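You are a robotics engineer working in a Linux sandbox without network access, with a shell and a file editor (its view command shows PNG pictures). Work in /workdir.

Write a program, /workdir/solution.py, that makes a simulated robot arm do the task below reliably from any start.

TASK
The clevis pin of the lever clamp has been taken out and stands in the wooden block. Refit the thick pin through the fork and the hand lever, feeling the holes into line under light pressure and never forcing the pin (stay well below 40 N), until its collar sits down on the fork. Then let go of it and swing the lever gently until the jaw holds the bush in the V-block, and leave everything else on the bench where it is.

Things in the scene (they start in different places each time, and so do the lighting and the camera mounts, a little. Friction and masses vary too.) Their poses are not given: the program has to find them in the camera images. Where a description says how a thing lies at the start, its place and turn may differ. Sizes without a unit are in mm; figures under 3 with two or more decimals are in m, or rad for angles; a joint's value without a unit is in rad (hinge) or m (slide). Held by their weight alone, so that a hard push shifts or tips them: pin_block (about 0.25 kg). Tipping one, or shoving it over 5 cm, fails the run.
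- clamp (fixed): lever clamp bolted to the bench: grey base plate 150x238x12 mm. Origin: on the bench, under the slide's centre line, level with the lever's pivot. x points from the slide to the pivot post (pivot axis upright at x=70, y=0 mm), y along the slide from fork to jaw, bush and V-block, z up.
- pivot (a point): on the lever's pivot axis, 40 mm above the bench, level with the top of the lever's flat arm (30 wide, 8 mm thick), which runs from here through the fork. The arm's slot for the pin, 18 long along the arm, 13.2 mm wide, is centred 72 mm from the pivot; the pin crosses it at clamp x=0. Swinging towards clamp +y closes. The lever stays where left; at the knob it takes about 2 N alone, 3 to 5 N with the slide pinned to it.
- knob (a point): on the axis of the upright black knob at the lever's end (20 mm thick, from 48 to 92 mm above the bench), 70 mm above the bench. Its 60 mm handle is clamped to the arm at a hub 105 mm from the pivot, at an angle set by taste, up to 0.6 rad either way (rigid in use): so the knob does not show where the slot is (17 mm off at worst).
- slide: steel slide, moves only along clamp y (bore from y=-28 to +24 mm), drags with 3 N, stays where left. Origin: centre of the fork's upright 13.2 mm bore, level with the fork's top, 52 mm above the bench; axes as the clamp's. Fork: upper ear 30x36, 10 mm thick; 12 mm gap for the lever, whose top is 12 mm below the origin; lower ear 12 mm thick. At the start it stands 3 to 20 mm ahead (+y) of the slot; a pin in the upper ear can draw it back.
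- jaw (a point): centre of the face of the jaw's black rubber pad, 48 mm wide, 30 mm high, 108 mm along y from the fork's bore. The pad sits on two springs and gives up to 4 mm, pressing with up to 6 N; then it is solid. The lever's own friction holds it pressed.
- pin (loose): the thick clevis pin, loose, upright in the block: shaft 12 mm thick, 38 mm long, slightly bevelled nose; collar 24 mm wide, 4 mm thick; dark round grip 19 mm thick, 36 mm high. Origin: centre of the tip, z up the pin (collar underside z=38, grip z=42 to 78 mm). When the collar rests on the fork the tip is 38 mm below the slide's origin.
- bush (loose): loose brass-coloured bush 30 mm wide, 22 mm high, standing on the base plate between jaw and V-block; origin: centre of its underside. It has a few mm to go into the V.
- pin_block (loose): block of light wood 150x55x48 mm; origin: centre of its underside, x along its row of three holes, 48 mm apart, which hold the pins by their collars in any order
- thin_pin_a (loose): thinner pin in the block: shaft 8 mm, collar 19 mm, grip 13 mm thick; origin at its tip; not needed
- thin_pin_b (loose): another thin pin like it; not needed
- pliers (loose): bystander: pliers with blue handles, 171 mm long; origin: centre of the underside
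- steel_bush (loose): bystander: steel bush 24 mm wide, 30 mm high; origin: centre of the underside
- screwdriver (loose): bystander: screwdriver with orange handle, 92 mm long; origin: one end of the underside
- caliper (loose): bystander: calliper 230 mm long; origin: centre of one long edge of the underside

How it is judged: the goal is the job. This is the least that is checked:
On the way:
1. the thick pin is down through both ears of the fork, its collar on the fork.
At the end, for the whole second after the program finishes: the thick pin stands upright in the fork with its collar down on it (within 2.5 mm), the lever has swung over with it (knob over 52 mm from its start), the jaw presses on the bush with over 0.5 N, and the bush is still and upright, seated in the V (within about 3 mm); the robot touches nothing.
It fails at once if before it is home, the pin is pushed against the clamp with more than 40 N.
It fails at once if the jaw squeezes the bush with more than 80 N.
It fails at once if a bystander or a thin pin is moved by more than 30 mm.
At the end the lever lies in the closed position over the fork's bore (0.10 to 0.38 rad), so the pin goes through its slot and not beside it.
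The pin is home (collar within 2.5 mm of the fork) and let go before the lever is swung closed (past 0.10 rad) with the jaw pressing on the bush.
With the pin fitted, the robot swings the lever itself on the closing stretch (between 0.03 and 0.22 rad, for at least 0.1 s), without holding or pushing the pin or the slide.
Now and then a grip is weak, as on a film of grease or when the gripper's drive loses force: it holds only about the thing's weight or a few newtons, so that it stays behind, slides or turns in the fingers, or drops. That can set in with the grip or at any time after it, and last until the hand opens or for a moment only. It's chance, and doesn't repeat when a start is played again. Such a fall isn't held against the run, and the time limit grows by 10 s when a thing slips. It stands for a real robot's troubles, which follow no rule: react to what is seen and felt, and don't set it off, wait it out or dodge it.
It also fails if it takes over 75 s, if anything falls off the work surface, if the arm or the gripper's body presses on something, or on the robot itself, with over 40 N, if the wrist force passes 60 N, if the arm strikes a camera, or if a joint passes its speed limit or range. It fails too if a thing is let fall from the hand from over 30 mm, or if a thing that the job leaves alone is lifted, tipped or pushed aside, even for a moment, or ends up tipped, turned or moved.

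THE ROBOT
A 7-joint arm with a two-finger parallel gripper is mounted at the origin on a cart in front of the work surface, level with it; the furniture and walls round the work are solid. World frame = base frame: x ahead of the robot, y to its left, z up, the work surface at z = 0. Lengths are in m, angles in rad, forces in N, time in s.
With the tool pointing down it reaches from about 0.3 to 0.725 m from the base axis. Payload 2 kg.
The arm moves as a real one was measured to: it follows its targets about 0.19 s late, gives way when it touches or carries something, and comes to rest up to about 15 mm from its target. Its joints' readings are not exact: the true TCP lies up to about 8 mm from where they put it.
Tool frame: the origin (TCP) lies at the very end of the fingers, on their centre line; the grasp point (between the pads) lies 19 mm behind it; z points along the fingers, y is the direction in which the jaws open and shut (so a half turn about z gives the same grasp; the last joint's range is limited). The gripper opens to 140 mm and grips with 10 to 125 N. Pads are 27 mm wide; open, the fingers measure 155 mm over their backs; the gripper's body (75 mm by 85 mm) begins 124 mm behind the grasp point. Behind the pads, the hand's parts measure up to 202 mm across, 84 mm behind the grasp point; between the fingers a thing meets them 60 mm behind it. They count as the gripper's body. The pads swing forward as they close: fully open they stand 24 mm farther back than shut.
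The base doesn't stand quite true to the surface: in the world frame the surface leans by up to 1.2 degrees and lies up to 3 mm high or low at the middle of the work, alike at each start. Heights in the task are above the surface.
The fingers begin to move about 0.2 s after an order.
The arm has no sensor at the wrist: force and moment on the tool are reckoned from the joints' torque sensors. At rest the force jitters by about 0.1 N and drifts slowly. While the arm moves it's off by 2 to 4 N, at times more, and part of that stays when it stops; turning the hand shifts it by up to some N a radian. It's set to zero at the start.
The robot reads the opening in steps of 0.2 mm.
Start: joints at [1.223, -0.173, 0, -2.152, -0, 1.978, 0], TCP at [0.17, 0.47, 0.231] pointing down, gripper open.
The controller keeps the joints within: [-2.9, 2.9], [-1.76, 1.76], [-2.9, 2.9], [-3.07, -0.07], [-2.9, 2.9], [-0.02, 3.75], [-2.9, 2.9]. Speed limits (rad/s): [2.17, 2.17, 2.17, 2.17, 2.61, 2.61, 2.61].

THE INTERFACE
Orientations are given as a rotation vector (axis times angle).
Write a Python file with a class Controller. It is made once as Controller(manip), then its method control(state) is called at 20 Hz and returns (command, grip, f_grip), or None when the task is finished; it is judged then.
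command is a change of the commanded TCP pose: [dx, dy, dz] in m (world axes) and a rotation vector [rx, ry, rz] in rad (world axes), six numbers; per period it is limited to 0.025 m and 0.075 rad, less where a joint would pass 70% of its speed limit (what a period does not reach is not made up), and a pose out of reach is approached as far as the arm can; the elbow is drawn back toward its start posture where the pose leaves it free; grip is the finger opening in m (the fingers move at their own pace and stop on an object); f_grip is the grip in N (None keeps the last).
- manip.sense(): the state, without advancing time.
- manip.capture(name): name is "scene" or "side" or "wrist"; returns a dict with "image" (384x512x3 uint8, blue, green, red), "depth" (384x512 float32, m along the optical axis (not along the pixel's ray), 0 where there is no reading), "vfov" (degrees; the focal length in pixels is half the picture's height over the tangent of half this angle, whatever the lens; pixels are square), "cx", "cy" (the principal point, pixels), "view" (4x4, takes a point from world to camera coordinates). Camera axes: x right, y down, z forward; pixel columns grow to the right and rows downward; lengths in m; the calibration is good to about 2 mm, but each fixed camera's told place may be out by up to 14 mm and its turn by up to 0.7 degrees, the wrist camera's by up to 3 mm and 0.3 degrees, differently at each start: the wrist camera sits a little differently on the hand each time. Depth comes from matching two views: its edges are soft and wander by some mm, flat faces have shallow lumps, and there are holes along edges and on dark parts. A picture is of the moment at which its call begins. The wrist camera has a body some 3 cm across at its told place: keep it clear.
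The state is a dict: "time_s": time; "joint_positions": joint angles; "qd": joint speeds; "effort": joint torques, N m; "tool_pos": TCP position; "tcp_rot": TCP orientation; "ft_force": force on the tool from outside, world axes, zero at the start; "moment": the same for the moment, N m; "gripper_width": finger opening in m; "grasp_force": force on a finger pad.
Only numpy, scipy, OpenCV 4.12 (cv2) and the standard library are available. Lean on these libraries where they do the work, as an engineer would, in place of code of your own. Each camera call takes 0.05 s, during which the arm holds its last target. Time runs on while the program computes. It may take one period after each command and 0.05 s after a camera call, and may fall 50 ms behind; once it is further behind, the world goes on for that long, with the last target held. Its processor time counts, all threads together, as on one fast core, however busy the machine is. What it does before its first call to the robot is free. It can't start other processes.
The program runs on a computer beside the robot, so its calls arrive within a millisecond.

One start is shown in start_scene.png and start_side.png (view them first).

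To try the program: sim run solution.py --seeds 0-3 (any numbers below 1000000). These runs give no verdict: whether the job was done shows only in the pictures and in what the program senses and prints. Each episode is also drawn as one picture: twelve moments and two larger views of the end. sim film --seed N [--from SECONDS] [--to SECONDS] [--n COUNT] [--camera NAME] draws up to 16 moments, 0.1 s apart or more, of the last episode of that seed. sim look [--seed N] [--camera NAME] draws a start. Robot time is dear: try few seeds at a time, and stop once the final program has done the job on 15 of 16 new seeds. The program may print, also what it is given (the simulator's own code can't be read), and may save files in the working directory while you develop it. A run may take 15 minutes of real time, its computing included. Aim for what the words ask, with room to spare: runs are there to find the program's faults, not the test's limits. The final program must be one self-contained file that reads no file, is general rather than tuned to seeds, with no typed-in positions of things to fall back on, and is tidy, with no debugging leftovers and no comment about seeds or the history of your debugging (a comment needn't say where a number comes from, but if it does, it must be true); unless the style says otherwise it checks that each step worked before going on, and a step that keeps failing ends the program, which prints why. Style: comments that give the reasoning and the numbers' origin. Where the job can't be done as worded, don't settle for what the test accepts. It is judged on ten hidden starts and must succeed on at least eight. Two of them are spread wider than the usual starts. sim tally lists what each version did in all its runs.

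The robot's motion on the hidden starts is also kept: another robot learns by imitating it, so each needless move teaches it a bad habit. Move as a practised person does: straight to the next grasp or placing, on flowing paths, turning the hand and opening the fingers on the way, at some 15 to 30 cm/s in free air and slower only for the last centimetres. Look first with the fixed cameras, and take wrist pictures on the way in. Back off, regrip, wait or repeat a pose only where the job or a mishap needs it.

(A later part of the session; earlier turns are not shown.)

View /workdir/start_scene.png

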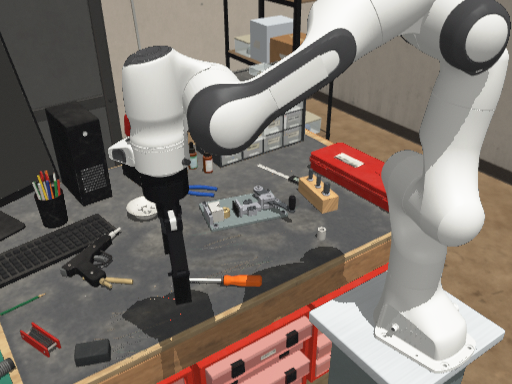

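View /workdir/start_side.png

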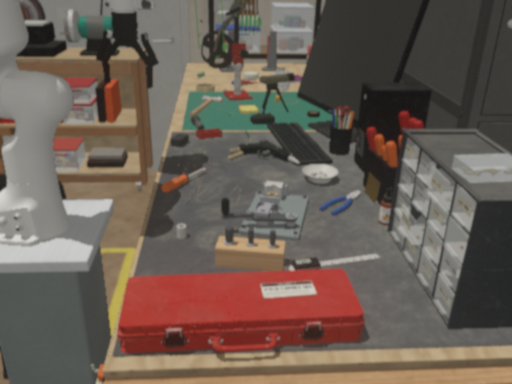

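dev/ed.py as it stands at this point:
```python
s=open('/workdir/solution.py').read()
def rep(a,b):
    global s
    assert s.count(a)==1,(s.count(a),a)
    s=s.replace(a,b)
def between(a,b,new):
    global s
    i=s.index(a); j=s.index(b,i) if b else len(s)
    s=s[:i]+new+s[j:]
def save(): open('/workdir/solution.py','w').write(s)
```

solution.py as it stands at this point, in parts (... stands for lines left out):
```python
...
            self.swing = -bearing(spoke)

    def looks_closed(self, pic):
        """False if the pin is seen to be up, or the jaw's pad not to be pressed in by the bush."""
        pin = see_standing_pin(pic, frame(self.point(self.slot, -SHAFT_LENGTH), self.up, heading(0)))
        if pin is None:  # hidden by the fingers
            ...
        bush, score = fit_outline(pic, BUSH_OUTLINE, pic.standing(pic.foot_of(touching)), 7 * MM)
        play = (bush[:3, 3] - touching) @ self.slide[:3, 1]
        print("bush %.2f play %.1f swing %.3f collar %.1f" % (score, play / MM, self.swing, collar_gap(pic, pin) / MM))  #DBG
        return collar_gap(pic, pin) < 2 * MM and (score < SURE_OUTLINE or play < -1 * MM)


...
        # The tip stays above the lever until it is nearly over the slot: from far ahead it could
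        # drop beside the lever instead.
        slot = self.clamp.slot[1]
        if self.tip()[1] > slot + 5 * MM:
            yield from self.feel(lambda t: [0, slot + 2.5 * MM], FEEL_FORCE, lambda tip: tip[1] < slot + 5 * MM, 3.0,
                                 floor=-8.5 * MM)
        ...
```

```bash
cd /workdir/dev; cat > e.py <<'E'
from ed import *
rep("if self.tip()[1] > slot + 5 * MM:","if self.tip()[1] > slot + 9 * MM:")
rep("(score < SURE_OUTLINE or play < -1 * MM)","(score < GOOD_OUTLINE or play < -2 * MM)")
rep('''"""False if the pin is seen to be up, or the jaw's pad not to be pressed in by the bush."""''','''"""False if the pin is seen to be up, or the jaw's pad to be pressed in by less than half its 4 mm."""''')
save()
E
python e.py; cd ..; cp solution.py dev/solution_dbg.py; sed -i '/#DBG/d' solution.py; python -m pyflakes solution.py; awk 'length>120{print NR": "length}' solution.py; wc -l solution.py; sed -n 1,62p solution.py; sed -n 425,600p solution.py
```

```bash
cd /workdir; sed -n 600,1030p solution.py
```

```bash
cd /workdir; sed -n 1030,1400p solution.py
```

```text
1410 solution.py
"""Refit the clevis pin of the lever clamp, then swing the lever shut.

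The fixed cameras give the rough places of clamp and pin block. Wrist pictures taken on the way
give the fork's bore, the lever's slot, the thick pin and, once gripped, its pose in the fingers.
Bore and held pin are measured by the same camera, so the errors of its mount and of the joint
readings cancel. The rest is done by feel, under a few newtons.

Every step is a generator that yields once per control period. Units are m, rad, N and s.
"Measured" sizes were read off rectified wrist pictures of the clamp; all other sizes of things
are those of the task description.
"""
import time
from collections import deque
from itertools import product

import cv2
import numpy as np
from scipy import fft
from scipy.optimize import least_squares
from scipy.spatial import KDTree
from scipy.spatial.transform import Rotation

cv2.setNumThreads(1)  # all threads count against the clock, so more of them gain nothing

MM = 1e-3

PIVOT_X, HUB_RADIUS, HANDLE_LENGTH = 70 * MM, 105 * MM, 60 * MM
FORK_TOP, BORE_RADIUS, LEVER_DEPTH, KNOB_TOP = 52 * MM, 6.6 * MM, 12 * MM, 92 * MM
HUB_TOP = 55 * MM  # measured: the head of the screw that clamps the handle
JAW_REACH, BUSH_RADIUS, BUSH_TOP = 108 * MM, 15 * MM, 34 * MM
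BLOCK_TOP, HOLE_PITCH = 48 * MM, 48 * MM
SHAFT_LENGTH, GRIP_BASE, PIN_LENGTH, GRIP_RADIUS = 38 * MM, 42 * MM, 78 * MM, 9.5 * MM
GRIP_MIDDLE = (GRIP_BASE + PIN_LENGTH) / 2
SHAFT_RADIUS, COLLAR_RADIUS = 6 * MM, 12 * MM
FOOT_CHAMFER, TOP_CHAMFER = 1.4 * MM, 2.5 * MM  # measured: the grip's outline is this much narrower at its ends
# The pin as cylinders (radius, bottom, top): shaft, collar, grip.
PIN_PARTS = [(SHAFT_RADIUS, 0, SHAFT_LENGTH), (COLLAR_RADIUS, SHAFT_LENGTH, GRIP_BASE),
             (GRIP_RADIUS, GRIP_BASE, PIN_LENGTH)]

# Plans are rectangles (x0, x1, y0, y1, height) in mm, later ones lying over earlier ones; the
# first is the bare bench round the thing. Measured, with like heights lumped together.
CLAMP_PLAN = [(-68, 112, -64, 204, 0), (-53, 97, -49, 189, 12),                    # bench, plate
              (-15, 15, 10, 85, 30), (-27, 27, 38, 64, 30),                        # slide, guides
              (-24, 24, 140, 180, 48), (-15, 15, -22, 12, 48),                     # V-block, fork
              (57, 83, -13, 13, 48), (15, 57, -24, 0, 48)]                         # pivot, open lever
BLOCK_PLAN = [(-90, 90, -42, 42, 0), (-75, 75, -27.5, 27.5, 48)]
SLIDE_PLAN = [(-10, 10, 30, 91, 28), (-14, 14, -26, -14, 40), (-14, 14, -14, 30, 52),
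              (-24, 24, 91, 108, 44), (-24, 24, 108, 114, 12)]                     # from the bore

WIDE_OPEN = 140 * MM  # keeps the fingers out of the wrist camera's way
OPEN = 45 * MM        # 13 mm each side of pin or knob, yet clear of the next pin in the block
NARROW = 32 * MM      # for a fallen pin among other things: 4 mm each side of the collar
PIN_GRIP, KNOB_GRIP = 60.0, 15.0
# The pads give, so the 19 mm grip reads about 16 mm at 60 N; a 13 mm grip cannot reach this.
LEAST_WIDTH = 13.5 * MM
# Fingertips 5 mm above the collar: more than the camera's 3 mm error, and if the pin slides up
# in a weak grip the collar soon meets them.
GRASP_LEVEL = GRIP_BASE + 5 * MM
CARRY_LEVEL = KNOB_TOP + 15 * MM  # of the pin's tip; the knob is the tallest thing on its way
LOOK_LEVEL = 0.16  # of the fingertips when searching or turning the hand: a held pin clears everything
FEEL_FORCE, SEAT_FORCE = 6.0, 9.0  # above the 2 to 4 N error of the force reading, far below 40 N

                # Side on, the pin covers four times the area of its top; ask for over a third of that.
                if on_surface > max(most, 1.5 * grip_pixels(pic, pin)):
                    best, most = pin, on_surface
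    return best


def between_pads(hand, pin):
    """A pin's pose in the hand frame, squared up to the pads as they close."""
    axis = unit(pin[:3, 2] @ hand[:3, :3] * [1, 0, 1])
    middle = to_local(hand, to_world(pin, np.array([0, 0, GRIP_MIDDLE])))
    return frame(middle - GRIP_MIDDLE * axis, axis, np.cross([0, -1, 0], axis))


def see_held_pin(pic, held):
    """The pin's pose in the hand frame, starting from the last known one; None if it is gone.

    Between flat pads it can only slide, and tilt about the jaw axis.
    """
    y = held[1, 3]
    strip = cv2.inRange(pic.in_hand, (-0.07, y - 6 * MM, -0.06), (0.07, y + 6 * MM, 0.04)) > 0
    strip = pic.in_hand[strip & (pic.height > 5 * MM)]
    points = strip[(strip[:, 2] < 3 * MM) | (pin_distance(held, strip) < 3 * MM)]  # not what lies beyond
    usual = grip_pixels(pic, pic.hand @ held)
    if len(points) < 0.6 * usual:
        return None
    slid, slid_count = fit_pin(points, held, [])
    tilted, count = fit_pin(points, slid, [1])
    if max(count, slid_count) < 0.9 * usual:  # it has gone far: start again from where its top is now
        top = np.median(points[points[:, 2] < np.percentile(points[:, 2], 25) + 2 * MM], 0) * [1, 0, 1] + [0, y, 0]
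        starts = [shifted(held, np.array([0, 0, 0, 0, turn, 0])) for turn in (0, 0.5, -0.5)]
        starts = [shifted(pin, top - to_world(pin, np.array([0, 0, PIN_LENGTH]))) for pin in starts]
        slid, slid_count = fit_pin(points, starts[0], [])
        tilted, count = max([(tilted, count)] + [fit_pin(points, pin, [1]) for pin in starts], key=lambda fit: fit[1])
        if max(count, slid_count) < 0.6 * usual:
            return None
    # Depth gives the tilt to about 0.04 rad only. A change of tilt is believed if it fits the
    # depth clearly better, or just as well and the sharp colour edges better.
    if count > 1.05 * slid_count:
        options = [tilted]
    elif count > 0.97 * slid_count and norm(gap(tilted, slid)[3:]) > 0.04:
        options = [slid, tilted]
    else:
        options = [slid]
    if lean(options[0]) > 0.25:  # the outline holds only for a pin along the fingers
        return options[0]
    fits = [fit_outline(pic, HELD_OUTLINE, pic.hand @ pin, 2 * MM, overhang=0.1) for pin in options]
    sharper, score = fits[-1] if fits[-1][1] > fits[0][1] + 0.03 else fits[0]
    return np.linalg.inv(pic.hand) @ sharper if score > GOOD_OUTLINE else options[0]


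def lean(held):
    """Angle between a held pin and the fingers."""
    return np.arccos(np.clip(-held[2, 2], -1, 1))


def jaw_centre(pic, width):
    """Where the camera sees the middle of the open fingers along tool y: its mount's error."""
    reach = width / 2 + 15 * MM
    y = pic.in_hand[..., 1][cv2.inRange(pic.in_hand, (-0.02, -reach, -0.04), (0.02, reach, 0.002)) > 0]
    y = y[abs(y) > width / 2 - 6 * MM]
    return (np.median(y[y > 0]) + np.median(y[y < 0])) / 2 if y.size and y.min() < 0 < y.max() else 0.0


class Clamp:
    """What is known of the clamp: the slide's pose, and other places as xy in that frame."""

    def __init__(self, slide, pivot, swing, knob):
        self.slide, self.pivot, self.swing, self.knob = slide, pivot, swing, knob

    @property
    def up(self):
        return self.slide[:3, 2]

    @property
    def slot(self):
        """Where the lever's slot crosses the slide's line."""
        return np.array([0, self.pivot[1] + PIVOT_X * np.tan(self.swing)])

    def point(self, xy, z=0.0):
        return to_world(self.slide, np.r_[xy, z])

    def knob_swing(self, point):
        """The lever's angle when the knob is at this point (closing is clockwise from above)."""
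        spoke = to_local(self.slide, point)[:2] - self.pivot
        return self.swing - wrap(bearing(spoke) - bearing(self.knob - self.pivot))

    def move_slide(self, y):
        self.slide = shifted(self.slide, y * self.slide[:3, 1])
        self.pivot, self.knob = self.pivot - [0, y], self.knob - [0, y]

    def see_lever(self, pic):
        """Update the lever: roughly from the knob's top, which runs on a circle round the pivot,
        then exactly from the screws of pivot and hub where they are in view."""
        pivot, score = fit_outline(pic, PIVOT_OUTLINE, pic.standing(pic.foot_of(self.point(self.pivot))), 5 * MM)
        x, y, _ = to_local(self.slide, pivot[:3, 3])
        if score > SURE_OUTLINE and abs(x - PIVOT_X) < 2.5 * MM:
            self.pivot = np.array([PIVOT_X, y])
        pivot = pic.foot_of(self.point(self.pivot))
        foot, height = pic.around(pic.foot_of(self.point(self.knob)), 60 * MM)
        on_circle = abs(norm(foot - pivot) - norm(self.knob - self.pivot)) < 14 * MM
        top = foot[on_circle & (abs(height - KNOB_TOP) < 5 * MM)]
        if len(top) > 25:
            knob = pic.above(np.median(top, 0), FORK_TOP)
            self.swing, self.knob = self.knob_swing(knob), to_local(self.slide, knob)[:2]
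        guess = self.point(self.pivot - HUB_RADIUS * heading(-self.swing)[:2])
        hub, score = fit_outline(pic, HUB_OUTLINE, pic.standing(pic.foot_of(guess)), 6 * MM, overhang=12 * MM)
        spoke = self.pivot - to_local(self.slide, hub[:3, 3])[:2]
        if score > SURE_OUTLINE and abs(norm(spoke) - HUB_RADIUS) < 3 * MM:
            self.swing = -bearing(spoke)

    def looks_closed(self, pic):
        """False if the pin is seen to be up, or the jaw's pad to be pressed in by less than half its 4 mm."""
        pin = see_standing_pin(pic, frame(self.point(self.slot, -SHAFT_LENGTH), self.up, heading(0)))
        if pin is None:  # hidden by the fingers
            return True
        touching = pin[:3, 3] + (JAW_REACH + BUSH_RADIUS) * self.slide[:3, 1]
        bush, score = fit_outline(pic, BUSH_OUTLINE, pic.standing(pic.foot_of(touching)), 7 * MM)
        play = (bush[:3, 3] - touching) @ self.slide[:3, 1]
        return collar_gap(pic, pin) < 2 * MM and (score < GOOD_OUTLINE or play < -2 * MM)


def fit_turned(pic, outline, xy, yaws, reach):
    """fit_outline for the best of several yaws. Generator; returns (pose, score)."""
    fits = []
    for yaw in yaws:
        yield
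        fits.append(fit_outline(pic, outline, pic.standing(xy, 0, yaw), reach))
    return max(fits, key=lambda fit: fit[1])


def survey_clamp(pic, origin, yaw, reach=0.04, spread=0.3):
    """Measure the clamp in a wrist picture. Generator; returns a Clamp, or None if not seen well.

    Each part is found roughly by its heights, then exactly by its colour edges. In a moving
    picture these trail the depth by up to some 5 mm, but all by the same amount.
    """
    score, origin, yaw = yield from place_plan(CLAMP_PLAN, Picture.metal, [pic], origin, reach,
                                               yaw + np.arange(-spread, spread, 0.05), 3 * MM)
    plate, plate_score = yield from fit_turned(pic, PLATE_OUTLINE, origin, yaw + np.arange(-3, 4) * 0.018, 7 * MM)
    yaw = bearing(plate[:3, 0])
    axes = turn2(yaw)
    xy, height = pic.around(origin, 0.14)
    xy = (xy - origin) @ axes

    track = np.flatnonzero(abs(xy[:, 0]) < 24 * MM)[::2]
    travel = min(np.arange(-32, 28) * MM, key=lambda s: plan_misfit(SLIDE_PLAN, xy[track] - [0, s], height[track]))
    yield
    slide = pic.standing(origin + axes @ [0, travel], FORK_TOP, yaw)
    slide, slide_score = fit_outline(pic, FORK_OUTLINE, slide, 6 * MM)
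    pivot, pivot_score = fit_outline(pic, PIVOT_OUTLINE, shifted(plate, PIVOT_X * plate[:3, 0]))
    yield

    # The hub's screw lies on the line from the pivot through the slot; the knob does not.
    spoke = [PIVOT_X, 0] - xy[abs(height - HUB_TOP) < 2.5 * MM]
    spoke = spoke[(abs(norm(spoke) - HUB_RADIUS) < 8 * MM) & (spoke[:, 0] > 0.85 * HUB_RADIUS)]
    if len(spoke) < 12:
        return None
    rough = bearing(np.median(spoke, 0))
    yaws = yaw + rough + np.arange(-6, 7) * 0.012
    lever, lever_score = yield from fit_turned(pic, LEVER_OUTLINE, pivot[:2, 3], yaws, 1 * MM)
    hub = to_world(lever, np.array([-HUB_RADIUS, 0, 0]))
    foot, height = pic.around(hub[:2], HANDLE_LENGTH + 20 * MM)
    top = foot[(abs(height - KNOB_TOP) < 5 * MM) & (abs(norm(foot - hub[:2]) - HANDLE_LENGTH) < 15 * MM)
               & (norm(foot - pivot[:2, 3]) > HUB_RADIUS + 35 * MM)]
    pivot, hub = to_local(slide, np.array([pivot[:3, 3], hub]))[:, :2]
    if (min(score, plate_score, slide_score, pivot_score, lever_score) < GOOD_OUTLINE
            or len(top) < 25 or abs(pivot[0] - PIVOT_X) > 3 * MM):
        return None
    slide = pic.standing(pic.foot_of(slide[:3, 3]) + origin - plate[:2, 3], FORK_TOP, yaw)  # without the trailing
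    return Clamp(slide, pivot, -bearing(pivot - hub), to_local(slide, pic.above(np.median(top, 0), 0))[:2])


def see_thick_pin(pic, block, row):
    """Pick the thick pin out of the block's three holes. Generator; returns its pose or None.

    Its bulk in the depth picture tells it, as depth does not blur with motion.
```

```text
    Its bulk in the depth picture tells it, as depth does not blur with motion.
    """
    yaws = row + np.arange(-0.42, 0.43, 0.07)
    _, block, row = yield from place_plan(BLOCK_PLAN, Picture.wood, [pic], block, 0.04, yaws, 3 * MM)
    # Measured: the thick grip fills 0.75 to 0.9 of its ideal silhouette, a thin one at most 0.55.
    best, fullest = None, 0.65
    for hole in (-1, 0, 1):
        xy = block + turn2(row) @ [hole * HOLE_PITCH, 0]
        foot, height = pic.around(xy, 20 * MM)
        upper = foot[height > BLOCK_TOP + 12 * MM]  # the grip's top 28 mm
        sight = to_local(pic.camera, pic.above(xy, BLOCK_TOP + 30 * MM))
        steep = unit(pic.eye - to_world(pic.camera, sight)) @ pic.up
        silhouette = np.pi * GRIP_RADIUS ** 2 * steep + 2 * GRIP_RADIUS * 28 * MM * np.sqrt(1 - steep ** 2)
        filled = len(upper) * (sight[2] / pic.focal) ** 2 * unit(sight)[2] / silhouette
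        if fullest < filled < 1.1 and abs(np.percentile(height, 98) - (BLOCK_TOP + PIN_LENGTH - SHAFT_LENGTH)) < 6 * MM:
            middle = np.median(upper, 0) - 4 * MM * unit(pic.eye[:2] - xy)  # only its near side is seen
            best, fullest = pic.standing(middle, BLOCK_TOP - SHAFT_LENGTH), filled
    return best


# ------------------------------------------------------------------------------------- the arm

# Modified Denavit-Hartenberg rows (a, d, twist in quarter turns) of the Franka arm; they
# reproduce this robot's reported TCP pose from its joint angles.
LINKS = [(0, 0.333, 0), (0, 0, -1), (0, 0.316, 1), (0.0825, 0, 1), (-0.0825, 0.384, -1), (0, 0, 1), (0.088, 0, 1)]
FLANGE_LENGTH, TOOL_LENGTH = 0.107, 0.351  # from the last joint
JOINT_LOW = np.array([-2.9, -1.76, -2.9, -3.07, -2.9, -0.02, -2.9])
JOINT_HIGH = np.array([2.9, 1.76, 2.9, -0.8, 2.9, 3.75, 2.9])  # the elbow well short of full stretch
JOINT_SPEED, PERIOD = np.array([2.17, 2.17, 2.17, 2.17, 2.61, 2.61, 2.61]), 0.05
# Boxes round the hand in the tool frame (mm), when open to NARROW: fingers, their links (measured
# in wrist pictures), knuckles, body and wrist, camera.
HAND_BOXES = [((-15, -26, -40), (15, 26, 0)), ((-20, -56, -130), (20, 56, -40)), ((-40, -80, -190), (40, 80, -130)),
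              ((-60, -60, -400), (60, 60, -190)), ((-115, -45, -255), (-50, 35, -195))]
# The arm hangs on its target by springs and dampers, at the joints and at the flange, and its
# joints have dry friction. These values were fitted to logged free moves (residual 1 to 2 mm).
JOINT_SPRING = np.array([56, 26, 76, 25, 15, 41, 6.3])
JOINT_DAMPER = np.array([8.4, 6.5, 6.6, 6.4, 1.7, 4.1, 0.9])
JOINT_FRICTION = np.array([1.25, 0.87, 1.17, 0.76, 0.34, 1.06, 0.14])
FLANGE_SPRING, FLANGE_DAMPER = np.repeat([490, 4.0], 3), np.repeat([51, 0.6], 3)
MASSES, ROTOR_INERTIA = (6.2, 4.5, 3.1), 0.04  # lumped at elbow, wrist and flange
DELAY = 0.11  # what is left of the arm's lag once the target leads as the model says


def link_poses(joints):
    poses = [np.eye(4)]
    for (a, d, sin), q in zip(LINKS, joints):
        cos, c, s = 1 - abs(sin), np.cos(q), np.sin(q)
        poses.append(poses[-1] @ [[c, -s, 0, a], [s * cos, c * cos, -sin, -d * sin],
                                  [s * sin, c * sin, cos, d * cos], [0, 0, 0, 1]])
    return np.array(poses[1:])


def arm_model(joints):
    """The TCP's pose and Jacobian, and the joint-space inertia, damping and stiffness."""
    links = link_poses(joints)
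    axes, origins = links[:, :3, 2], links[:, :3, 3]
    tcp = shifted(links[6], TOOL_LENGTH * axes[6])

    def jacobian(point, count=7):
        return np.c_[np.cross(axes, point - origins), axes].T * (np.arange(7) < count)

    flange = jacobian(origins[6] + FLANGE_LENGTH * axes[6])
    lumps = jacobian(origins[3], 3), jacobian(origins[4], 4), flange
    inertia = ROTOR_INERTIA * np.eye(7) + sum(m * j[:3].T @ j[:3] for m, j in zip(MASSES, lumps))
    damper = np.diag(JOINT_DAMPER) + flange.T * FLANGE_DAMPER @ flange
    spring = np.diag(JOINT_SPRING) + flange.T * FLANGE_SPRING @ flange
    return tcp, jacobian(tcp[:3, 3]), inertia, damper, spring


def within_reach(joints, goal):
    """Whether the arm can move straight to goal and stay 0.2 rad inside its joint limits."""
    for _ in range(30):
        tcp, jacobian, *_ = arm_model(joints)
        way = gap(goal, tcp)
        if norm(way) < 1 * MM:
            return True
        joints = joints + np.linalg.pinv(jacobian) @ way / max(1, norm(way[:3]) / 0.04, norm(way[3:]) / 0.2)
        if np.any(joints < JOINT_LOW + 0.2) or np.any(joints > JOINT_HIGH - 0.2):
            return False
    return False


def hand_is_clear(hand, near, far):
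    """Whether the hand, opened to NARROW, is clear of the bench and of two point clouds (but for a
    few stray points). The cloud from afar is too rough to be held against the fingers."""
    corners = np.vstack([list(product(*zip(low, high))) for low, high in HAND_BOXES[2:]]) * MM
    p = to_local(hand, np.vstack([near, far[norm(far - hand[:3, 3]) > 0.1]])) / MM
    inside = sum(np.sum(np.all((p > low) & (p < high), 1)) for low, high in HAND_BOXES)
    return inside < 4 and to_world(hand, corners)[:, 2].min() > 25 * MM


def over_lying(pin, up, slant, side):
    """The hand that grips a lying pin at `slant` to its axis, leaning over its grip end."""
    across = unit(np.cross(pin[:3, 2], up))
    z = Rotation.from_rotvec(slant * across).apply(-pin[:3, 2])
    # The 27 mm pads' lowest corner goes 7 mm below the pin's axis, which leaves 3 mm to the bench.
    depth = (7 * MM - 13.5 * MM * abs(np.cos(slant))) / np.sin(slant)
    return frame(to_world(pin, np.array([0, 0, GRIP_MIDDLE - 3 * MM])) + depth * z, z, np.cross(side * across, z))


def progress(t, duration):
    """Share of a stroke done after time t: cosine ramps of up to 0.7 s round a steady speed."""
    ramp = min(0.7, duration / 2)

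    def run_up(s):
        return s - ramp / 2 if s > ramp else max(0.0, s - ramp / np.pi * np.sin(np.pi * s / ramp)) / 2

    return 1.0 if t >= duration else (run_up(t) - run_up(t - duration + ramp)) / (duration - ramp)


class Arm:
    """Plans smooth motion and makes the soft arm follow it to about a millimetre.

    The plan is a sum of strokes that may overlap, so a new goal bends the path without a stop,
    plus a velocity, `glide`, for motion steered from period to period.
    """

    GLIDE_TIME = 0.08  # changes of glide are smoothed over this

    def __init__(self, state):
        self.time, self.strokes = state["time_s"], []
        self.glide, self.gliding, self.bias = np.zeros(6), np.zeros(6), np.zeros(6)
        self.settling = np.ones(3)  # world axes whose error is integrated away; off where it would wind up on contact
        self.force = np.zeros(3)
        self.skew = np.zeros(6)  # takes the reported hand pose to the true one: see correct_tilt
        self.update(state)
        self.goal = self.sent = self.expected = self.pose

    def update(self, state):
        self.dt, self.time = min(state["time_s"] - self.time, 0.15), state["time_s"]
        self.reported = shifted(np.eye(4), np.r_[state["tool_pos"], state["tcp_rot"]])
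        self.pose = shifted(self.reported, self.skew)
        self.position, self.joints, self.joint_speed = self.pose[:3, 3], state["joint_positions"], state["qd"]
        self.force = (self.force + state["ft_force"]) / 2

    def correct_tilt(self, seen_up, true_up):
        """Offsets in the joint readings tilt the hand's frame by some 0.02 rad against the
        directions in which it really travels; that would be a millimetre over the pin's length."""
        self.skew = np.r_[0, 0, 0, np.cross(seen_up, true_up)]
        self.pose, self.goal, self.sent = (shifted(pose, self.skew) for pose in (self.pose, self.goal, self.sent))

    def left(self, ahead=0.0):
        """What the strokes still have to cover."""
        return sum((way * (1 - progress(self.time + ahead - t, span)) for t, span, way in self.strokes), np.zeros(6))

    def speed(self, ahead=0.0):
        return (self.left(ahead - 0.05) - self.left(ahead + 0.05)) / 0.1 + self.gliding

    def time_left(self):
        return max([t + span - self.time for t, span, _ in self.strokes], default=-1.0)

    def go(self, goal, speed=0.28, least=0.4):
        """Add the stroke that ends the motion at goal."""
        self.glide = np.zeros(6)
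        goal = shifted(goal, -self.gliding * self.GLIDE_TIME)
        way = gap(goal, shifted(self.goal, -self.left())) - self.left()
        cruise = max(norm(way[:3]) / speed, norm(way[3:]) / 0.8)
        # The square root keeps the peak acceleration of short strokes below 1 m/s^2.
        self.strokes.append((self.time, max(least, cruise + min(cruise, 0.7), 2.6 * np.sqrt(norm(way[:3]))), way))
        self.goal = goal

    def halt(self):
        self.gliding, self.glide = self.speed(), np.zeros(6)
        self.goal, self.strokes = shifted(self.goal, -self.left()), []

    def relax(self):
        """Stop pressing: take the present pose as the goal."""
        self.gliding, self.glide, self.goal, self.strokes = np.zeros(6), np.zeros(6), self.pose, []

    def command(self):
        """The next change of the target. The gains were tuned on the fitted model."""
        self.strokes = [stroke for stroke in self.strokes if self.time < stroke[0] + stroke[1] + 2 * DELAY]
        self.gliding = self.gliding + (self.glide - self.gliding) * self.dt / (self.dt + self.GLIDE_TIME)
        self.goal = shifted(self.goal, self.gliding * self.dt)
        self.expected = shifted(self.goal, -self.left(-DELAY) - DELAY * self.gliding)
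        _, jacobian, inertia, damper, spring = arm_model(self.joints)
        inverse, moving = np.linalg.pinv(jacobian), jacobian @ self.joint_speed
        error = capped(gap(self.expected, self.pose), 10 * MM, 0.03)
        speed_error = capped(self.speed(-DELAY) - moving, 0.05, 0.2)
        acceleration = (2 * self.left() - self.left(-0.05) - self.left(0.05)) / 0.05 ** 2
        # Only 80 % of the friction is made up for, so that this term alone never moves a joint.
        wanted = self.joint_speed + inverse @ (self.speed() + 4 * error - moving)
        torque = (inertia @ inverse @ acceleration + 1.1 * damper @ inverse @ self.speed()
                  + 0.8 * JOINT_FRICTION * np.tanh(wanted / 0.025))
        rate = np.r_[3.4 * self.settling, 2, 2, 2] * capped(error, 5 * MM, 0.015)
        self.bias = capped(self.bias + rate * self.dt, 20 * MM, 0.06)
        if self.settling.all() and norm(self.force) < 7:
            # A large bias in free air means that the robot has cut a command short: book it to `sent`.
            excess = self.bias - capped(self.bias, 12 * MM, 0.035)
            self.bias, self.sent = self.bias - excess, shifted(self.sent, -excess)
        lead = jacobian @ np.linalg.solve(spring, torque) + self.bias + 0.9 * error + 0.07 * speed_error
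        # Kept inside the robot's own limits, so that `sent` stays equal to its target.
        step = capped(gap(shifted(self.goal, lead - self.left()), self.sent), 0.022, 0.065)
        step /= max(1, np.max(abs(inverse @ step) / (0.65 * JOINT_SPEED * PERIOD)))
        self.sent = shifted(self.sent, step)
        return step


# ------------------------------------------------------------------------------------- the job

def spiral(t):
    """A search of about one turn a second, its turns closer than the holes' 1.2 mm of play."""
    return (1 + t) * MM * heading(6 * t)[:2]


class Controller:
    ATTEMPTS = 5

    def __init__(self, manip):
        self.manip, self.state = manip, manip.sense()
        self.arm = Arm(self.state)
        self.opening, self.squeeze = WIDE_OPEN, PIN_GRIP
        self.clamp = None
        self.block = None           # the pin block's rough place, and the bearing of its row of holes
        self.yaw = 0.0              # of the hand, from taking the pin to taking the knob
        self.stood = None           # the pin's pose where it last stood by itself
        self.held = None            # the pin's pose in the hand frame while it is gripped
        self.no_load = np.zeros(3)  # the force reading just before contact
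        self.fixed_views, self.first_views = [], []  # the bench before anything was moved
        self.steps = self.job()

    def control(self, state):
        self.state = state
        self.arm.update(state)
        try:
            next(self.steps)
        except StopIteration:
            return None
        except Failure as why:
            print("Stopped:", why)
            return None
        return self.arm.command(), self.opening, self.squeeze

    def job(self):
        yield from self.find_the_work()
        for attempt in range(self.ATTEMPTS):
            try:
                if attempt:
                    yield from self.recover()
                yield from self.grasp()
                yield from self.fit_pin()
                yield from self.let_go_of_pin()
                break
            except Mishap as why:
                print(f"At {self.arm.time:.1f} s: {why}")
        else:
            raise Failure(f"the pin is not fitted after {self.ATTEMPTS} attempts")
        yield from self.close_lever()

    # Small helpers.

    def look(self, shot=None):
        shot, arm = shot or self.manip.capture("wrist"), self.arm
        return Picture({**shot, "view": shot["view"] @ arm.reported @ np.linalg.inv(arm.pose)}, arm.pose)

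    def think(self, work):
        """Run a vision generator in slices short enough to keep the arm moving meanwhile."""
        try:
            while True:
                yield
                end = time.process_time() + 0.03
                while time.process_time() < end:
                    next(work)
        except StopIteration as done:
            return done.value

    def until(self, condition, patience=6.0):
        """Carry on until condition() holds, and say whether it did. Notices a lost pin."""
        end = self.arm.time + patience
        while not condition():
            if self.arm.time > end:
                return False
            yield
            if self.held is not None and self.state["gripper_width"] < LEAST_WIDTH:
                self.held = None
                raise Mishap("the pin has left the fingers")
        return True

    def nearly_there(self, seconds=0.0):
        yield from self.until(lambda: self.arm.time_left() <= seconds)

    def open_hand(self):
        self.held, self.opening = None, OPEN
        self.arm.relax()
        yield from self.until(lambda: self.state["gripper_width"] > 35 * MM, 1.5)
        self.arm.settling = np.ones(3)

    def close_hand(self, force, tolerance):
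        """Close on arrival, and say whether something as thick as the pin's grip or the knob is held."""
        arm, widths = self.arm, deque(maxlen=4)

        def shut():
            widths.append(self.state["gripper_width"])
            return self.state["grasp_force"] > force / 3 or (widths[-1] < 30 * MM and np.ptp(widths) < 0.5 * MM)

        # The fingers take 0.2 s to start, so they are ordered as the arm is arriving.
        yield from self.until(lambda: arm.time_left() < 0.05 and norm(gap(arm.goal, arm.pose)[:2]) < tolerance, 2.5)
        self.opening, self.squeeze = 0.0, force
        yield from self.until(shut, 1.5)
        return LEAST_WIDTH < self.state["gripper_width"] < 26 * MM

    def grip_is_weak(self):
        return self.state["grasp_force"] < self.squeeze / 3

    def hand_down(self, point, up):
        return frame(point, -up, heading(self.yaw))

    def holding_pin_at(self, tip, up):
        """The hand pose that holds the pin upright with its tip at this point."""
        return frame(tip, up, heading(self.yaw)) @ np.linalg.inv(self.held)

    def tip(self, site=None, hand=None):
        """The held pin's tip in a site's frame (the slide's by default), for the actual or a given hand pose."""
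        pin = (self.arm.pose if hand is None else hand) @ self.held
        return to_local(self.clamp.slide if site is None else site, pin[:3, 3])

    def in_fork(self, tip):
        """Whether a tip (in the slide's frame) is down in the fork, wherever that has been drawn to."""
        return abs(tip[0]) < 5 * MM and abs(tip[1] - self.clamp.pivot[1]) < 32 * MM and -42 * MM < tip[2] < -3 * MM

    def check_grip(self, pic):
        """Follow the pin if it has moved in the fingers, and return how far its tip went."""
        held = see_held_pin(pic, self.held)
        if held is None:
            raise Mishap("the pin is not to be seen in the fingers")
        moved = norm((held - self.held)[:3, 3])
        if moved > 0.7 * MM:  # less is noise
            self.held = held
        return moved

    # Finding clamp and pin, on the way to the block.

    def find_the_work(self):
        arm = self.arm
        fixed = self.fixed_views = [Picture(self.manip.capture(name)) for name in ("scene", "side")]
        centre, reach = np.array([0.51, 0.0]), np.array([0.22, 0.45])  # all that the arm reaches ahead of it
        clamp_score, origin, yaw = yield from self.think(place_plan(
            CLAMP_PLAN, Picture.metal, fixed, centre, reach, np.arange(-np.pi, np.pi, 0.13), 8 * MM))
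        block_score, block, row = yield from self.think(place_plan(
            BLOCK_PLAN, Picture.wood, fixed, centre, reach, np.arange(-np.pi / 2, np.pi / 2, 0.13), 8 * MM))
        if min(clamp_score, block_score) < 0.05:
            raise Failure("the fixed cameras do not show the clamp and the pin block")
        self.block = block, row
        self.set_yaw(yaw, origin)
        hover = np.mean([pic.above(block, KNOB_TOP + 45 * MM) for pic in fixed], 0)
        up = unit(fixed[0].up + fixed[1].up)
        over = np.mean([pic.above(origin, LOOK_LEVEL) for pic in fixed], 0)

        # The way to the block curves over the clamp, which is measured in passing, through the
        # wide-open fingers.
        arm.go(self.hand_down(over - 40 * MM * heading(self.yaw), up))
        yield from self.nearly_there(0.7)
        turning = arm.time
        arm.go(self.hand_down(hover, up), speed=0.22)
        yield from self.until(lambda: arm.time > turning + 0.35)
        shot = self.manip.capture("wrist")
        arm.correct_tilt(self.look(shot).up, up)
        self.first_views.append(self.look(shot))
        self.clamp = yield from self.think(survey_clamp(self.first_views[-1], origin, yaw))
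        if self.clamp is None:
            yield from self.survey_from_above(fixed[0].above(origin, 0), up, yaw)
        # With the camera's side of the hand towards the knob, the open fingers can later slide
        # straight from pin to knob, and the pin is drawn back mostly along the stiff jaw axis.
        self.set_yaw(bearing(self.clamp.point(self.clamp.slot) - self.clamp.point(self.clamp.knob)), origin)

        # If the block is near, that picture shows it too; if not, look again on the way.
        self.stood = yield from self.think(see_thick_pin(self.first_views[-1], *self.block))
        if self.stood is not None:
            return
        arm.go(self.hand_down(hover, up), least=0.8)
        for distance in (0.13, 0.07, 0.005):
            yield from self.until(lambda: norm((arm.position - hover)[:2]) < distance, 3.0)
            self.first_views.append(self.look())
            self.stood = yield from self.think(see_thick_pin(self.first_views[-1], *self.block))
            if self.stood is not None:
                return
        raise Failure("no thick pin is to be seen in the block")

    def set_yaw(self, yaw, place):
        """Of the two like grasps, take the first unless the last joint would come near its limit."""
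        self.yaw = yaw if abs(wrap(yaw - bearing(place))) < 2.0 else yaw + np.pi

    def survey_from_above(self, place, up, yaw):
        self.arm.halt()
        for height, spread in ((LOOK_LEVEL, 0.3), (LOOK_LEVEL + 0.05, 0.6)):
            self.arm.go(self.hand_down(place + height * up, up))
            yield from self.nearly_there()
            self.first_views.append(self.look())
            self.clamp = yield from self.think(survey_clamp(self.first_views[-1], place[:2], yaw, 0.06, spread))
            if self.clamp is not None:
                return
        raise Failure("the clamp's pivot, hub and knob cannot be made out")

    # Taking the pin and fitting it.

    def grasp(self):
        """Take the standing pin by its grip, from above."""
        arm, pin, up = self.arm, self.stood, self.stood[:3, 2]
        self.opening = OPEN
        if norm(to_local(pin, arm.position)[:2]) > 8 * MM or to_local(pin, arm.position)[2] > PIN_LENGTH + 25 * MM:
            arm.go(self.hand_down(pin[:3, 3] + (PIN_LENGTH + 22 * MM) * up, up), least=0.7)
            yield from self.nearly_there(0.35)
            arm.go(self.hand_down(pin[:3, 3] + GRASP_LEVEL * up, up), least=0.95)
            yield from self.until(lambda: to_local(pin, arm.position)[2] < PIN_LENGTH + 17 * MM, 1.5)
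        pic = self.look()
        pin = see_standing_pin(pic, pin)
        if pin is None:
            raise Mishap("the pin is not where it was seen")
        self.stood = pin
        # Well centred, the closing fingers shove neither pin nor block.
        off_centre = jaw_centre(pic, self.state["gripper_width"]) * arm.goal[:3, 1]
        arm.go(self.hand_down(pin[:3, 3] + GRASP_LEVEL * pic.up - off_centre, pic.up), speed=0.1)
        yield from self.take(pin)

    def take(self, pin):
        if not (yield from self.close_hand(PIN_GRIP, 1.5 * MM)):
            raise Mishap("the fingers did not close on the thick pin")
        if self.grip_is_weak():
            raise Mishap("the fingers grip too weakly")
        self.held = see_held_pin(self.look(), between_pads(self.arm.pose, pin))
        if self.held is None:
            raise Mishap("the pin is not to be seen in the fingers")

    def fit_pin(self):
        clamp, entered = self.clamp, False
        if self.in_fork(self.tip()):  # gripped anew: go on from there, unless it is beside the lever
            clamp.move_slide(self.tip()[1])
            entered = self.tip()[2] > -LEVER_DEPTH - 3 * MM or abs(clamp.slot[1]) < 8 * MM
        if entered:
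            self.no_load = self.arm.force.copy()
            self.arm.go(self.holding_pin_at(to_world(clamp.slide, self.tip()), clamp.up))
```

```text
            self.arm.go(self.holding_pin_at(to_world(clamp.slide, self.tip()), clamp.up))
        for _ in range(2):
            if not entered:
                yield from self.carry_to_fork()
                entered = yield from self.enter_upper_ear()
        if not entered:
            raise Mishap("the pin does not find the fork's bore")
        yield from self.feel_for_slot()
        yield from self.seat_pin()

    def carry_to_fork(self):
        arm, clamp = self.arm, self.clamp
        start = self.tip()[2]
        arm.settling = np.ones(3)
        arm.go(shifted(arm.pose, (CARRY_LEVEL - FORK_TOP - start) * clamp.up), least=1.0)
        # A weak grip shows in the first centimetre, while the pin can still be put back.
        yield from self.until(lambda: self.tip()[2] > start + 5 * MM or self.grip_is_weak(), 2.0)
        if self.grip_is_weak() or self.check_grip(self.look()) > 2.5 * MM:
            raise Mishap("the grip gives way as the pin is lifted")
        # The sweep to the fork starts so gently that the shaft is out of its hole before it tells.
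        yield from self.until(lambda: self.tip()[2] > min(start + 28 * MM, 20 * MM), 2.0)
        arm.go(self.holding_pin_at(clamp.point([0, 0], CARRY_LEVEL - FORK_TOP - 5 * MM), clamp.up))
        yield from self.until(lambda: norm(self.tip()[:2]) < 50 * MM and self.tip()[2] > 44 * MM)
        self.check_carry(self.look())
        arm.go(self.holding_pin_at(clamp.point([0, 0], 13 * MM), clamp.up), least=0.95)
        # The joint readings drift a little as the arm moves, so the bore is measured again on the
        # way down, once the picture is no longer blurred and before the pin hides the fork.
        yield from self.until(lambda: self.tip()[2] < 40 * MM and arm.time_left() < 0.75)
        self.see_bore(7 * MM)
        arm.go(self.holding_pin_at(clamp.point([0, 0], 13 * MM), clamp.up))
        yield from self.until(lambda: arm.time_left() < 0.25 and norm(self.tip()[:2]) < 3 * MM, 2.5)
        self.see_bore(2.5 * MM)

    def check_carry(self, pic):
        self.check_grip(pic)
        # Less than 10 mm of the grip left between the pads, or a bad lean, will not bear the fitting.
        if self.held[2, 3] > PIN_LENGTH - 10 * MM or lean(self.held) > 0.25:
            raise Mishap("the pin has slipped too far in the fingers")

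    def see_bore(self, reach):
        pic, clamp = self.look(), self.clamp
        self.check_carry(pic)
        guess = frame(pic.above(pic.foot_of(clamp.slide[:3, 3]), FORK_TOP), pic.up, clamp.slide[:3, 0])
        found, score = fit_outline(pic, FORK_OUTLINE, guess, reach, overhang=9 * MM)
        clamp.slide = found if score > GOOD_OUTLINE else guess
        clamp.see_lever(pic)

    def feel(self, aim, force, arrived, patience, floor=None, stop_on_stall=False, site=None):
        """Steer the tip to aim(t) while pressing down with a set force, though not below `floor`.

        Where aim gives None, the hand gives way sideways to whatever guides the pin.
        Returns whether arrived(tip) came true, before a stall or the end of patience.
        """
        arm, start = self.arm, self.arm.time
        axes = (self.clamp.slide if site is None else site)[:3, :3]
        depths, next_look = deque(maxlen=6), arm.time + 0.5

        def step():
            nonlocal next_look
            # The tip's place is reckoned from the hand's, so make sure of the grip now and then,
            # and before believing in success.
            if arm.time > next_look or (arm.time > start and arrived(self.tip(site))):
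                next_look = arm.time + 0.6
                self.check_grip(self.look())
                if self.in_fork(self.tip()) and norm(np.cross((arm.pose @ self.held)[:3, 2], axes[:, 2])) > 0.08:
                    raise Mishap("the pin has tilted in the fork")
            tip, planned, target = self.tip(site), self.tip(site, arm.goal), aim(arm.time - start)
            in_the_air = tip[2] > 4 * MM and tip[2] - self.tip(site, arm.expected)[2] < 2 * MM
            if in_the_air:  # the reading's offset depends on how the arm moves: tare on the way
                self.no_load += 0.25 * (arm.force - self.no_load)
            load = (arm.force - self.no_load) @ axes[:, 2]
            arm.settling = np.array([target is not None] * 2 + [in_the_air], float)
            if target is None:  # let go of what it took to drag the pin here
                arm.bias[:2] *= 0.85
            sideways = 6 * np.subtract(tip[:2] if target is None else target, planned[:2])
            # 3 mm/s per newton: about 2 cm/s in free air, and stable against the arm's ~1 N/mm.
            down = 3 * MM * (force - load)
            if floor is not None:
                down = min(down, 6 * (planned[2] - floor))
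            arm.glide = capped(np.r_[axes @ np.r_[sideways, -down], 0, 0, 0], 0.035, 1)
            depths.append(to_local(self.clamp.slide, arm.position)[2])
            stalled = len(depths) == depths.maxlen and depths[0] - depths[-1] < 0.4 * MM and load > 0.6 * force
            return arrived(tip) or (stop_on_stall and stalled)

        yield from self.until(step, patience)
        return arrived(self.tip(site))

    def enter_upper_ear(self):
        def caught(tip):
            return tip[2] < -2 * MM  # the bevel is in the bore and guides the pin from here on

        def inside(tip):
            return tip[2] < -5.5 * MM  # past the bevel, which was felt to be about 4 mm long

        def straight(_):
            return None if caught(self.tip()) else np.zeros(2)

        self.no_load = self.arm.force.copy()
        if (yield from self.feel(straight, FEEL_FORCE, inside, 3.5, stop_on_stall=True)):
            return True
        if not (yield from self.feel(spiral, FEEL_FORCE, caught, 4.5)):
            return False
        if not (yield from self.feel(lambda t: None, FEEL_FORCE, inside, 2.0, stop_on_stall=True)):
            centre = self.tip()[:2]
            if not (yield from self.feel(lambda t: centre + spiral(t), FEEL_FORCE, inside, 2.5)):
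                return False
        self.clamp.slide = shifted(self.clamp.slide, self.clamp.slide[:3, :2] @ self.tip()[:2])
        return True

    def feel_for_slot(self):
        """Draw the slide back with the pin, and go on over the lever until the pin drops into its slot."""
        def caught(tip):
            return tip[2] < -LEVER_DEPTH - 2.5 * MM

        def through(tip):
            return tip[2] < -LEVER_DEPTH - 5.5 * MM

        def sweep(end):
            """Feel along at 1 cm/s. The aim runs up to 5 mm past the end, as friction holds the tip back."""
            start, aim = self.tip()[1], self.tip(hand=self.arm.goal)[1]
            way = np.sign(end - start)

            def over(tip):
                drag = -way * (self.arm.force - self.no_load) @ self.clamp.slide[:3, 1]
                return caught(tip) or way * (tip[1] - end) > 0 or drag > 10  # 5 N is usual, 10 the slide's stop

            yield from self.feel(lambda t: [0, aim + way * min(10 * MM * t, way * (end - aim) + 5 * MM)],
                                 FEEL_FORCE, over, 3.0)

        # The tip stays above the lever until it is nearly over the slot: from far ahead it could
        # drop beside the lever instead.
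        slot = self.clamp.slot[1]
        if self.tip()[1] > slot + 9 * MM:
            yield from self.feel(lambda t: [0, slot + 2.5 * MM], FEEL_FORCE, lambda tip: tip[1] < slot + 5 * MM, 3.0,
                                 floor=-8.5 * MM)
        for offset in (-3 * MM, 4 * MM, -8 * MM, 9 * MM):
            yield from sweep(slot + offset)
            if caught(self.tip()) and (yield from self.feel(lambda t: None, FEEL_FORCE, through, 1.5)):
                return
        raise Mishap("the pin does not find the lever's slot")

    def seat_pin(self):
        def home(tip):
            return tip[2] < 3 * MM - SHAFT_LENGTH

        def seated(_):
            return (self.arm.force - self.no_load) @ self.clamp.up > 4

        centre = self.tip()[:2]
        if not ((yield from self.feel(lambda t: None, SEAT_FORCE, home, 3.0, stop_on_stall=True))
                or (yield from self.feel(lambda t: centre + spiral(t), SEAT_FORCE, home, 3.0))):
            raise Mishap("the pin sticks short of home")
        yield from self.feel(lambda t: None, FEEL_FORCE, seated, 0.8)

    def let_go_of_pin(self):
        """Open the hand, and see that the pin is home and in the slot."""
        clamp, pin = self.clamp, self.arm.pose @ self.held
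        yield from self.open_hand()
        pic = self.look()
        pin = see_standing_pin(pic, pin)
        clamp.see_lever(pic)
        if pin is None or collar_gap(pic, pin) > 2 * MM:
            raise Mishap("the pin's collar is not down on the fork")
        if abs(to_local(clamp.slide, pin[:3, 3])[1] - clamp.slot[1]) > 8 * MM:  # beside the lever it is 21 mm
            raise Mishap("the pin stands beside the lever")

    # Closing the clamp.

    def close_lever(self):
        arm, clamp = self.arm, self.clamp
        for _ in range(3):
            # 16 mm above the fork the fingertips clear the hub and hold the knob's upper half.
            arm.go(frame(clamp.point(clamp.knob, 16 * MM), -clamp.up, arm.pose[:3, 0]), speed=0.2)
            solid = (yield from self.close_hand(KNOB_GRIP, 3 * MM)) and (yield from self.swing_lever())
            yield from self.open_hand()
            arm.go(shifted(arm.goal, 45 * MM * clamp.up), speed=0.2)
            yield from self.nearly_there(-DELAY)
            pic = self.look()
            clamp.see_lever(pic)
            if solid and clamp.swing > 0.1 and clamp.looks_closed(pic):
                return
            print(f"At {arm.time:.1f} s: the jaw does not hold the bush")
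        raise Failure("the lever does not close")

    def swing_lever(self):
        """Swing the knob round the pivot until the jaw is felt to be solid; say whether it was."""
        arm, clamp = self.arm, self.clamp
        pivot, start, swings = clamp.point(clamp.pivot), arm.time, deque(maxlen=4)
        arm.settling = np.zeros(3)
        self.no_load = arm.force.copy()

        def solid():
            swings.append(clamp.knob_swing(arm.position))
            if swings[-1] < 0.06:  # tare on the running friction; the jaw cannot be pressing yet
                self.no_load += 0.25 * (arm.force - self.no_load)
            # 10 cm/s at the knob, slowing to 3 before the jaw arrives. The hand turns with the
            # lever, so the knob does not twist between the pads.
            rate = np.interp(swings[-1], [0, 0.1], [0.6, 0.19]) * min(1, (arm.time - start) / 0.3)
            arm.glide = rate * np.r_[np.cross(arm.goal[:3, 3] - pivot, clamp.up), -clamp.up]
            push = (self.no_load - arm.force) @ unit(np.cross(arm.position - pivot, clamp.up))
            # The lever gears up 2.3 to 1, so the pad's 6 N is under 3 N here; 7 N with the knob
            # all but still is the solid jaw. 13 N, or as much lag as some 20 N makes, ends the
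            # swing in any case, with the jaw far below its 80 N.
            return ((push > 7 and swings[-1] - swings[0] < 0.008) or push > 13
                    or clamp.knob_swing(arm.expected[:3, 3]) - swings[-1] > 0.11)

        # Past 0.45 rad the lever cannot be following: the fingers must have given way.
        in_time = yield from self.until(lambda: solid() or swings[-1] > 0.45, 5.0)
        clamp.swing, clamp.knob = swings[-1], to_local(clamp.slide, arm.position)[:2]
        return in_time and clamp.swing <= 0.45

    # After a mishap.

    def recover(self):
        """End with the pin standing somewhere (self.stood) and the open hand over it."""
        arm, clamp = self.arm, self.clamp
        held, self.held = self.held, None
        arm.halt()
        yield from self.until(lambda: norm(arm.gliding[:3]) < 0.005, 1.0)
        if held is not None:
            self.held = see_held_pin(self.look(), held)
        if self.held is not None and not self.in_fork(self.tip()):
            tip = self.tip(self.stood)
            if norm(tip[:2]) > 4 * MM or tip[2] > SHAFT_LENGTH + 10 * MM:
                yield from self.put_down()
            elif tip[2] > 3 * MM:
                yield from self.lower_onto(self.stood)
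        drawn = to_local(clamp.slide, arm.position)[1].clip(-25 * MM, 12 * MM)
        in_fork = frame(clamp.point([0, drawn], -SHAFT_LENGTH), clamp.up, heading(0))
        yield from self.open_hand()
        # Mostly it still stands between or just under the fingers.
        below = [place for place in (self.stood, in_fork) if norm(to_local(place, arm.position)[:2]) < 8 * MM]
        if self.see_pin_at(self.look(), below):
            return
        # The camera sees most on its own side of the hand, so the later looks are from further out.
        outwards, home = heading(self.yaw), self.stood[:3, 3]
        centres = deque([arm.position, clamp.point([0, 0]) + 0.06 * outwards, home + 0.06 * outwards])
        for _ in range(6):
            if not centres:
                break
            pic = yield from self.look_from_above(centres.popleft())
            in_block = yield from self.think(see_thick_pin(pic, *self.block))
            if self.see_pin_at(pic, [self.stood, in_fork] + ([] if in_block is None else [in_block])):
                return
            pin = yield from self.think(see_lying_pin(pic, self.first_views))
            if pin is None:
                continue
            middle = to_world(pin, np.array([0, 0, GRIP_BASE]))
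            aside = to_local(arm.pose, middle)
            if aside[0] > -30 * MM and abs(aside[1]) > 60 * MM:  # a finger may be hiding part of it
                centres.appendleft(middle)
            else:
                yield from self.pick_up_lying(pic, pin)
                yield from self.put_down()
                yield from self.open_hand()
                centres.appendleft(self.stood[:3, 3])
        raise Failure("the dropped pin cannot be found and stood up")

    def see_pin_at(self, pic, places):
        for place in places:
            pin = see_standing_pin(pic, place)
            if pin is not None:
                self.stood = pin
                self.clamp.see_lever(pic)
                return True
        return False

    def at_look_level(self, point):
        return point + (LOOK_LEVEL - self.first_views[0].height_of(point)) * self.clamp.up

    def rise(self):
        """Back out along the fingers if they are low, then go up; returns as soon as it is safe to go on."""
        arm = self.arm
        arm.settling = np.ones(3)
        if self.first_views[0].height_of(arm.position) < LOOK_LEVEL - 0.03:
            if self.held is None:
                arm.go(shifted(arm.pose, -45 * MM * arm.pose[:3, 2]))
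                yield from self.nearly_there(0.25)
            arm.go(frame(self.at_look_level(arm.goal[:3, 3]), arm.goal[:3, 2], arm.goal[:3, 0]))
            yield from self.nearly_there(0.3)

    def look_from_above(self, point):
        yield from self.rise()
        self.opening = WIDE_OPEN
        self.arm.go(self.hand_down(self.at_look_level(point), self.clamp.up))
        yield from self.until(lambda: self.arm.time_left() < 0 and self.state["gripper_width"] > 0.13)
        return self.look()

    def first_possible(self, options, obstacles, what):
        """Of several lists of hand poses, the first whose poses are all clear and can be reached
        from above. Generator."""
        far = np.vstack([pic.raised(30 * MM, 2) for pic in self.fixed_views])
        far = far[norm(far - self.arm.position) < 0.6]
        for hands in options:
            yield
            if all(hand_is_clear(hand, obstacles, far) and within_reach(self.arm.joints, hand)
                   and within_reach(self.arm.joints, shifted(hand, np.array([0, 0, 0.1]))) for hand in hands):
                return hands
        raise Failure(f"there is no room to {what}")

    def pick_up_lying(self, pic, pin):
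        """Grip a fallen pin with the hand leaning over its grip end, so that it can be stood up
        by leaning the hand the other way. In a tight spot, grip it crosswise."""
        arm, obstacles = self.arm, pic.raised(4 * MM, 2)
        options = []
        for slants in ((0.85, 1.05, 1.2), (1.4, 1.57, 1.8, 2.1)):
            hands = [over_lying(pin, pic.up, slant, side) for slant in slants for side in (1, -1)]
            options += [[hand] for hand in sorted(hands, key=lambda hand: norm(gap(hand, arm.pose)[3:]) > 2.0)]
        obstacles = obstacles[pin_distance(pin, obstacles) > 7 * MM]
        hand, = yield from self.think(self.first_possible(options, obstacles, "grip the fallen pin"))
        grasp = np.linalg.inv(pin) @ hand
        before = shifted(hand, -60 * MM * hand[:3, 2])
        arm.go(frame(self.at_look_level(before[:3, 3]), hand[:3, 2], hand[:3, 0]))
        self.opening = NARROW
        yield from self.nearly_there(0.4)
        arm.go(before)
        yield from self.nearly_there(0.1)
        # Seen again from the leaning hand, in which the joint readings err differently.
        pic = self.look()
        points = pic.points[pic.valid & (pic.height > 4 * MM)]
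        points = points[pin_distance(pin, points) < 10 * MM]
        pin, count = fit_pin(points, pin, [0, 1])
        if count < 0.8 * grip_pixels(pic, pin):
            raise Mishap("the fallen pin has rolled away")
        arm.go(shifted(hand, (pin @ grasp - hand)[:3, 3] - jaw_centre(pic, NARROW) * hand[:3, 1]), speed=0.1)
        yield from self.take(pin)

    def put_down(self):
        """Stand the held pin on its flat nose at a free spot nearby, to grip it anew from above.
        If the hand cannot lean that far, lay it down where there is room for a better grip."""
        arm, view = self.arm, self.first_views[0]
        yield from self.rise()
        self.check_grip(self.look())
        things = np.vstack([pic.raised(5 * MM) for pic in self.first_views])
        seen = np.vstack([pic.raised(-3 * MM, 6) for pic in self.first_views])
        spots = arm.position[:2] + np.mgrid[-15:16, -15:16].reshape(2, -1).T * 0.02
        spots = spots[abs(norm(spots) - 0.51) < 0.14]
        room, unseen = (KDTree(cloud[:, :2]).query(spots)[0] for cloud in (things, seen))
        spots = sorted(spots[(room > 50 * MM) & (unseen < 8 * MM)], key=lambda spot: norm(spot - arm.position[:2]))
        to_hand, upright = np.linalg.inv(self.held), self.hand_down(arm.position, view.up)

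        def pin_at(pic, spot, yaw, lying):
            if not lying:
                return pic.standing(spot, 0, yaw)
            axis = pic.standing(spot, 0, yaw)[:3, 0]  # on the rim of its collar, the hand above it
            return frame(pic.above(spot, COLLAR_RADIUS) - GRIP_BASE * axis, axis, -np.sign(self.held[2, 0]) * pic.up)

        def poses(spot, yaw, lying):
            """The hand that puts it there, and for a lying pin the hand that would take it up again."""
            pin = pin_at(view, spot, yaw, lying)
            again = [over_lying(pin, view.up, 0.85, side) for side in (1, -1)] if lying else []
            return [pin @ to_hand, *(hand for hand in again if hand[:3, 1] @ (pin @ to_hand)[:3, 1] > 0)]

        def effort(hands):
            """Every turn counts twice, as it must be made good before the pin is fitted."""
            return norm(gap(hands[0], arm.pose) * np.repeat([10, 1], 3)) + norm(gap(hands[0], upright)[3:])

        options = []
        for lying, sensible in ((False, lean(self.held) < 1.15), (True, lean(self.held) > 0.95)):
            if sensible:
                options += sorted((poses(spot, self.yaw + turn * np.pi / 4, lying)
                                   for spot in spots[:60:2] for turn in range(8)), key=effort)
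        hand, *again = yield from self.think(self.first_possible(options, things, "put the pin down"))
        arm.go(shifted(hand, CARRY_LEVEL * view.up))
        yield from self.nearly_there(0.4)
        arm.go(shifted(hand, 40 * MM * view.up))
        yield from self.nearly_there(0.3)

        # The bench is seen again from here, as the joint readings err differently in this posture.
        pin, pic = hand @ self.held, self.look()
        self.check_grip(pic)
```

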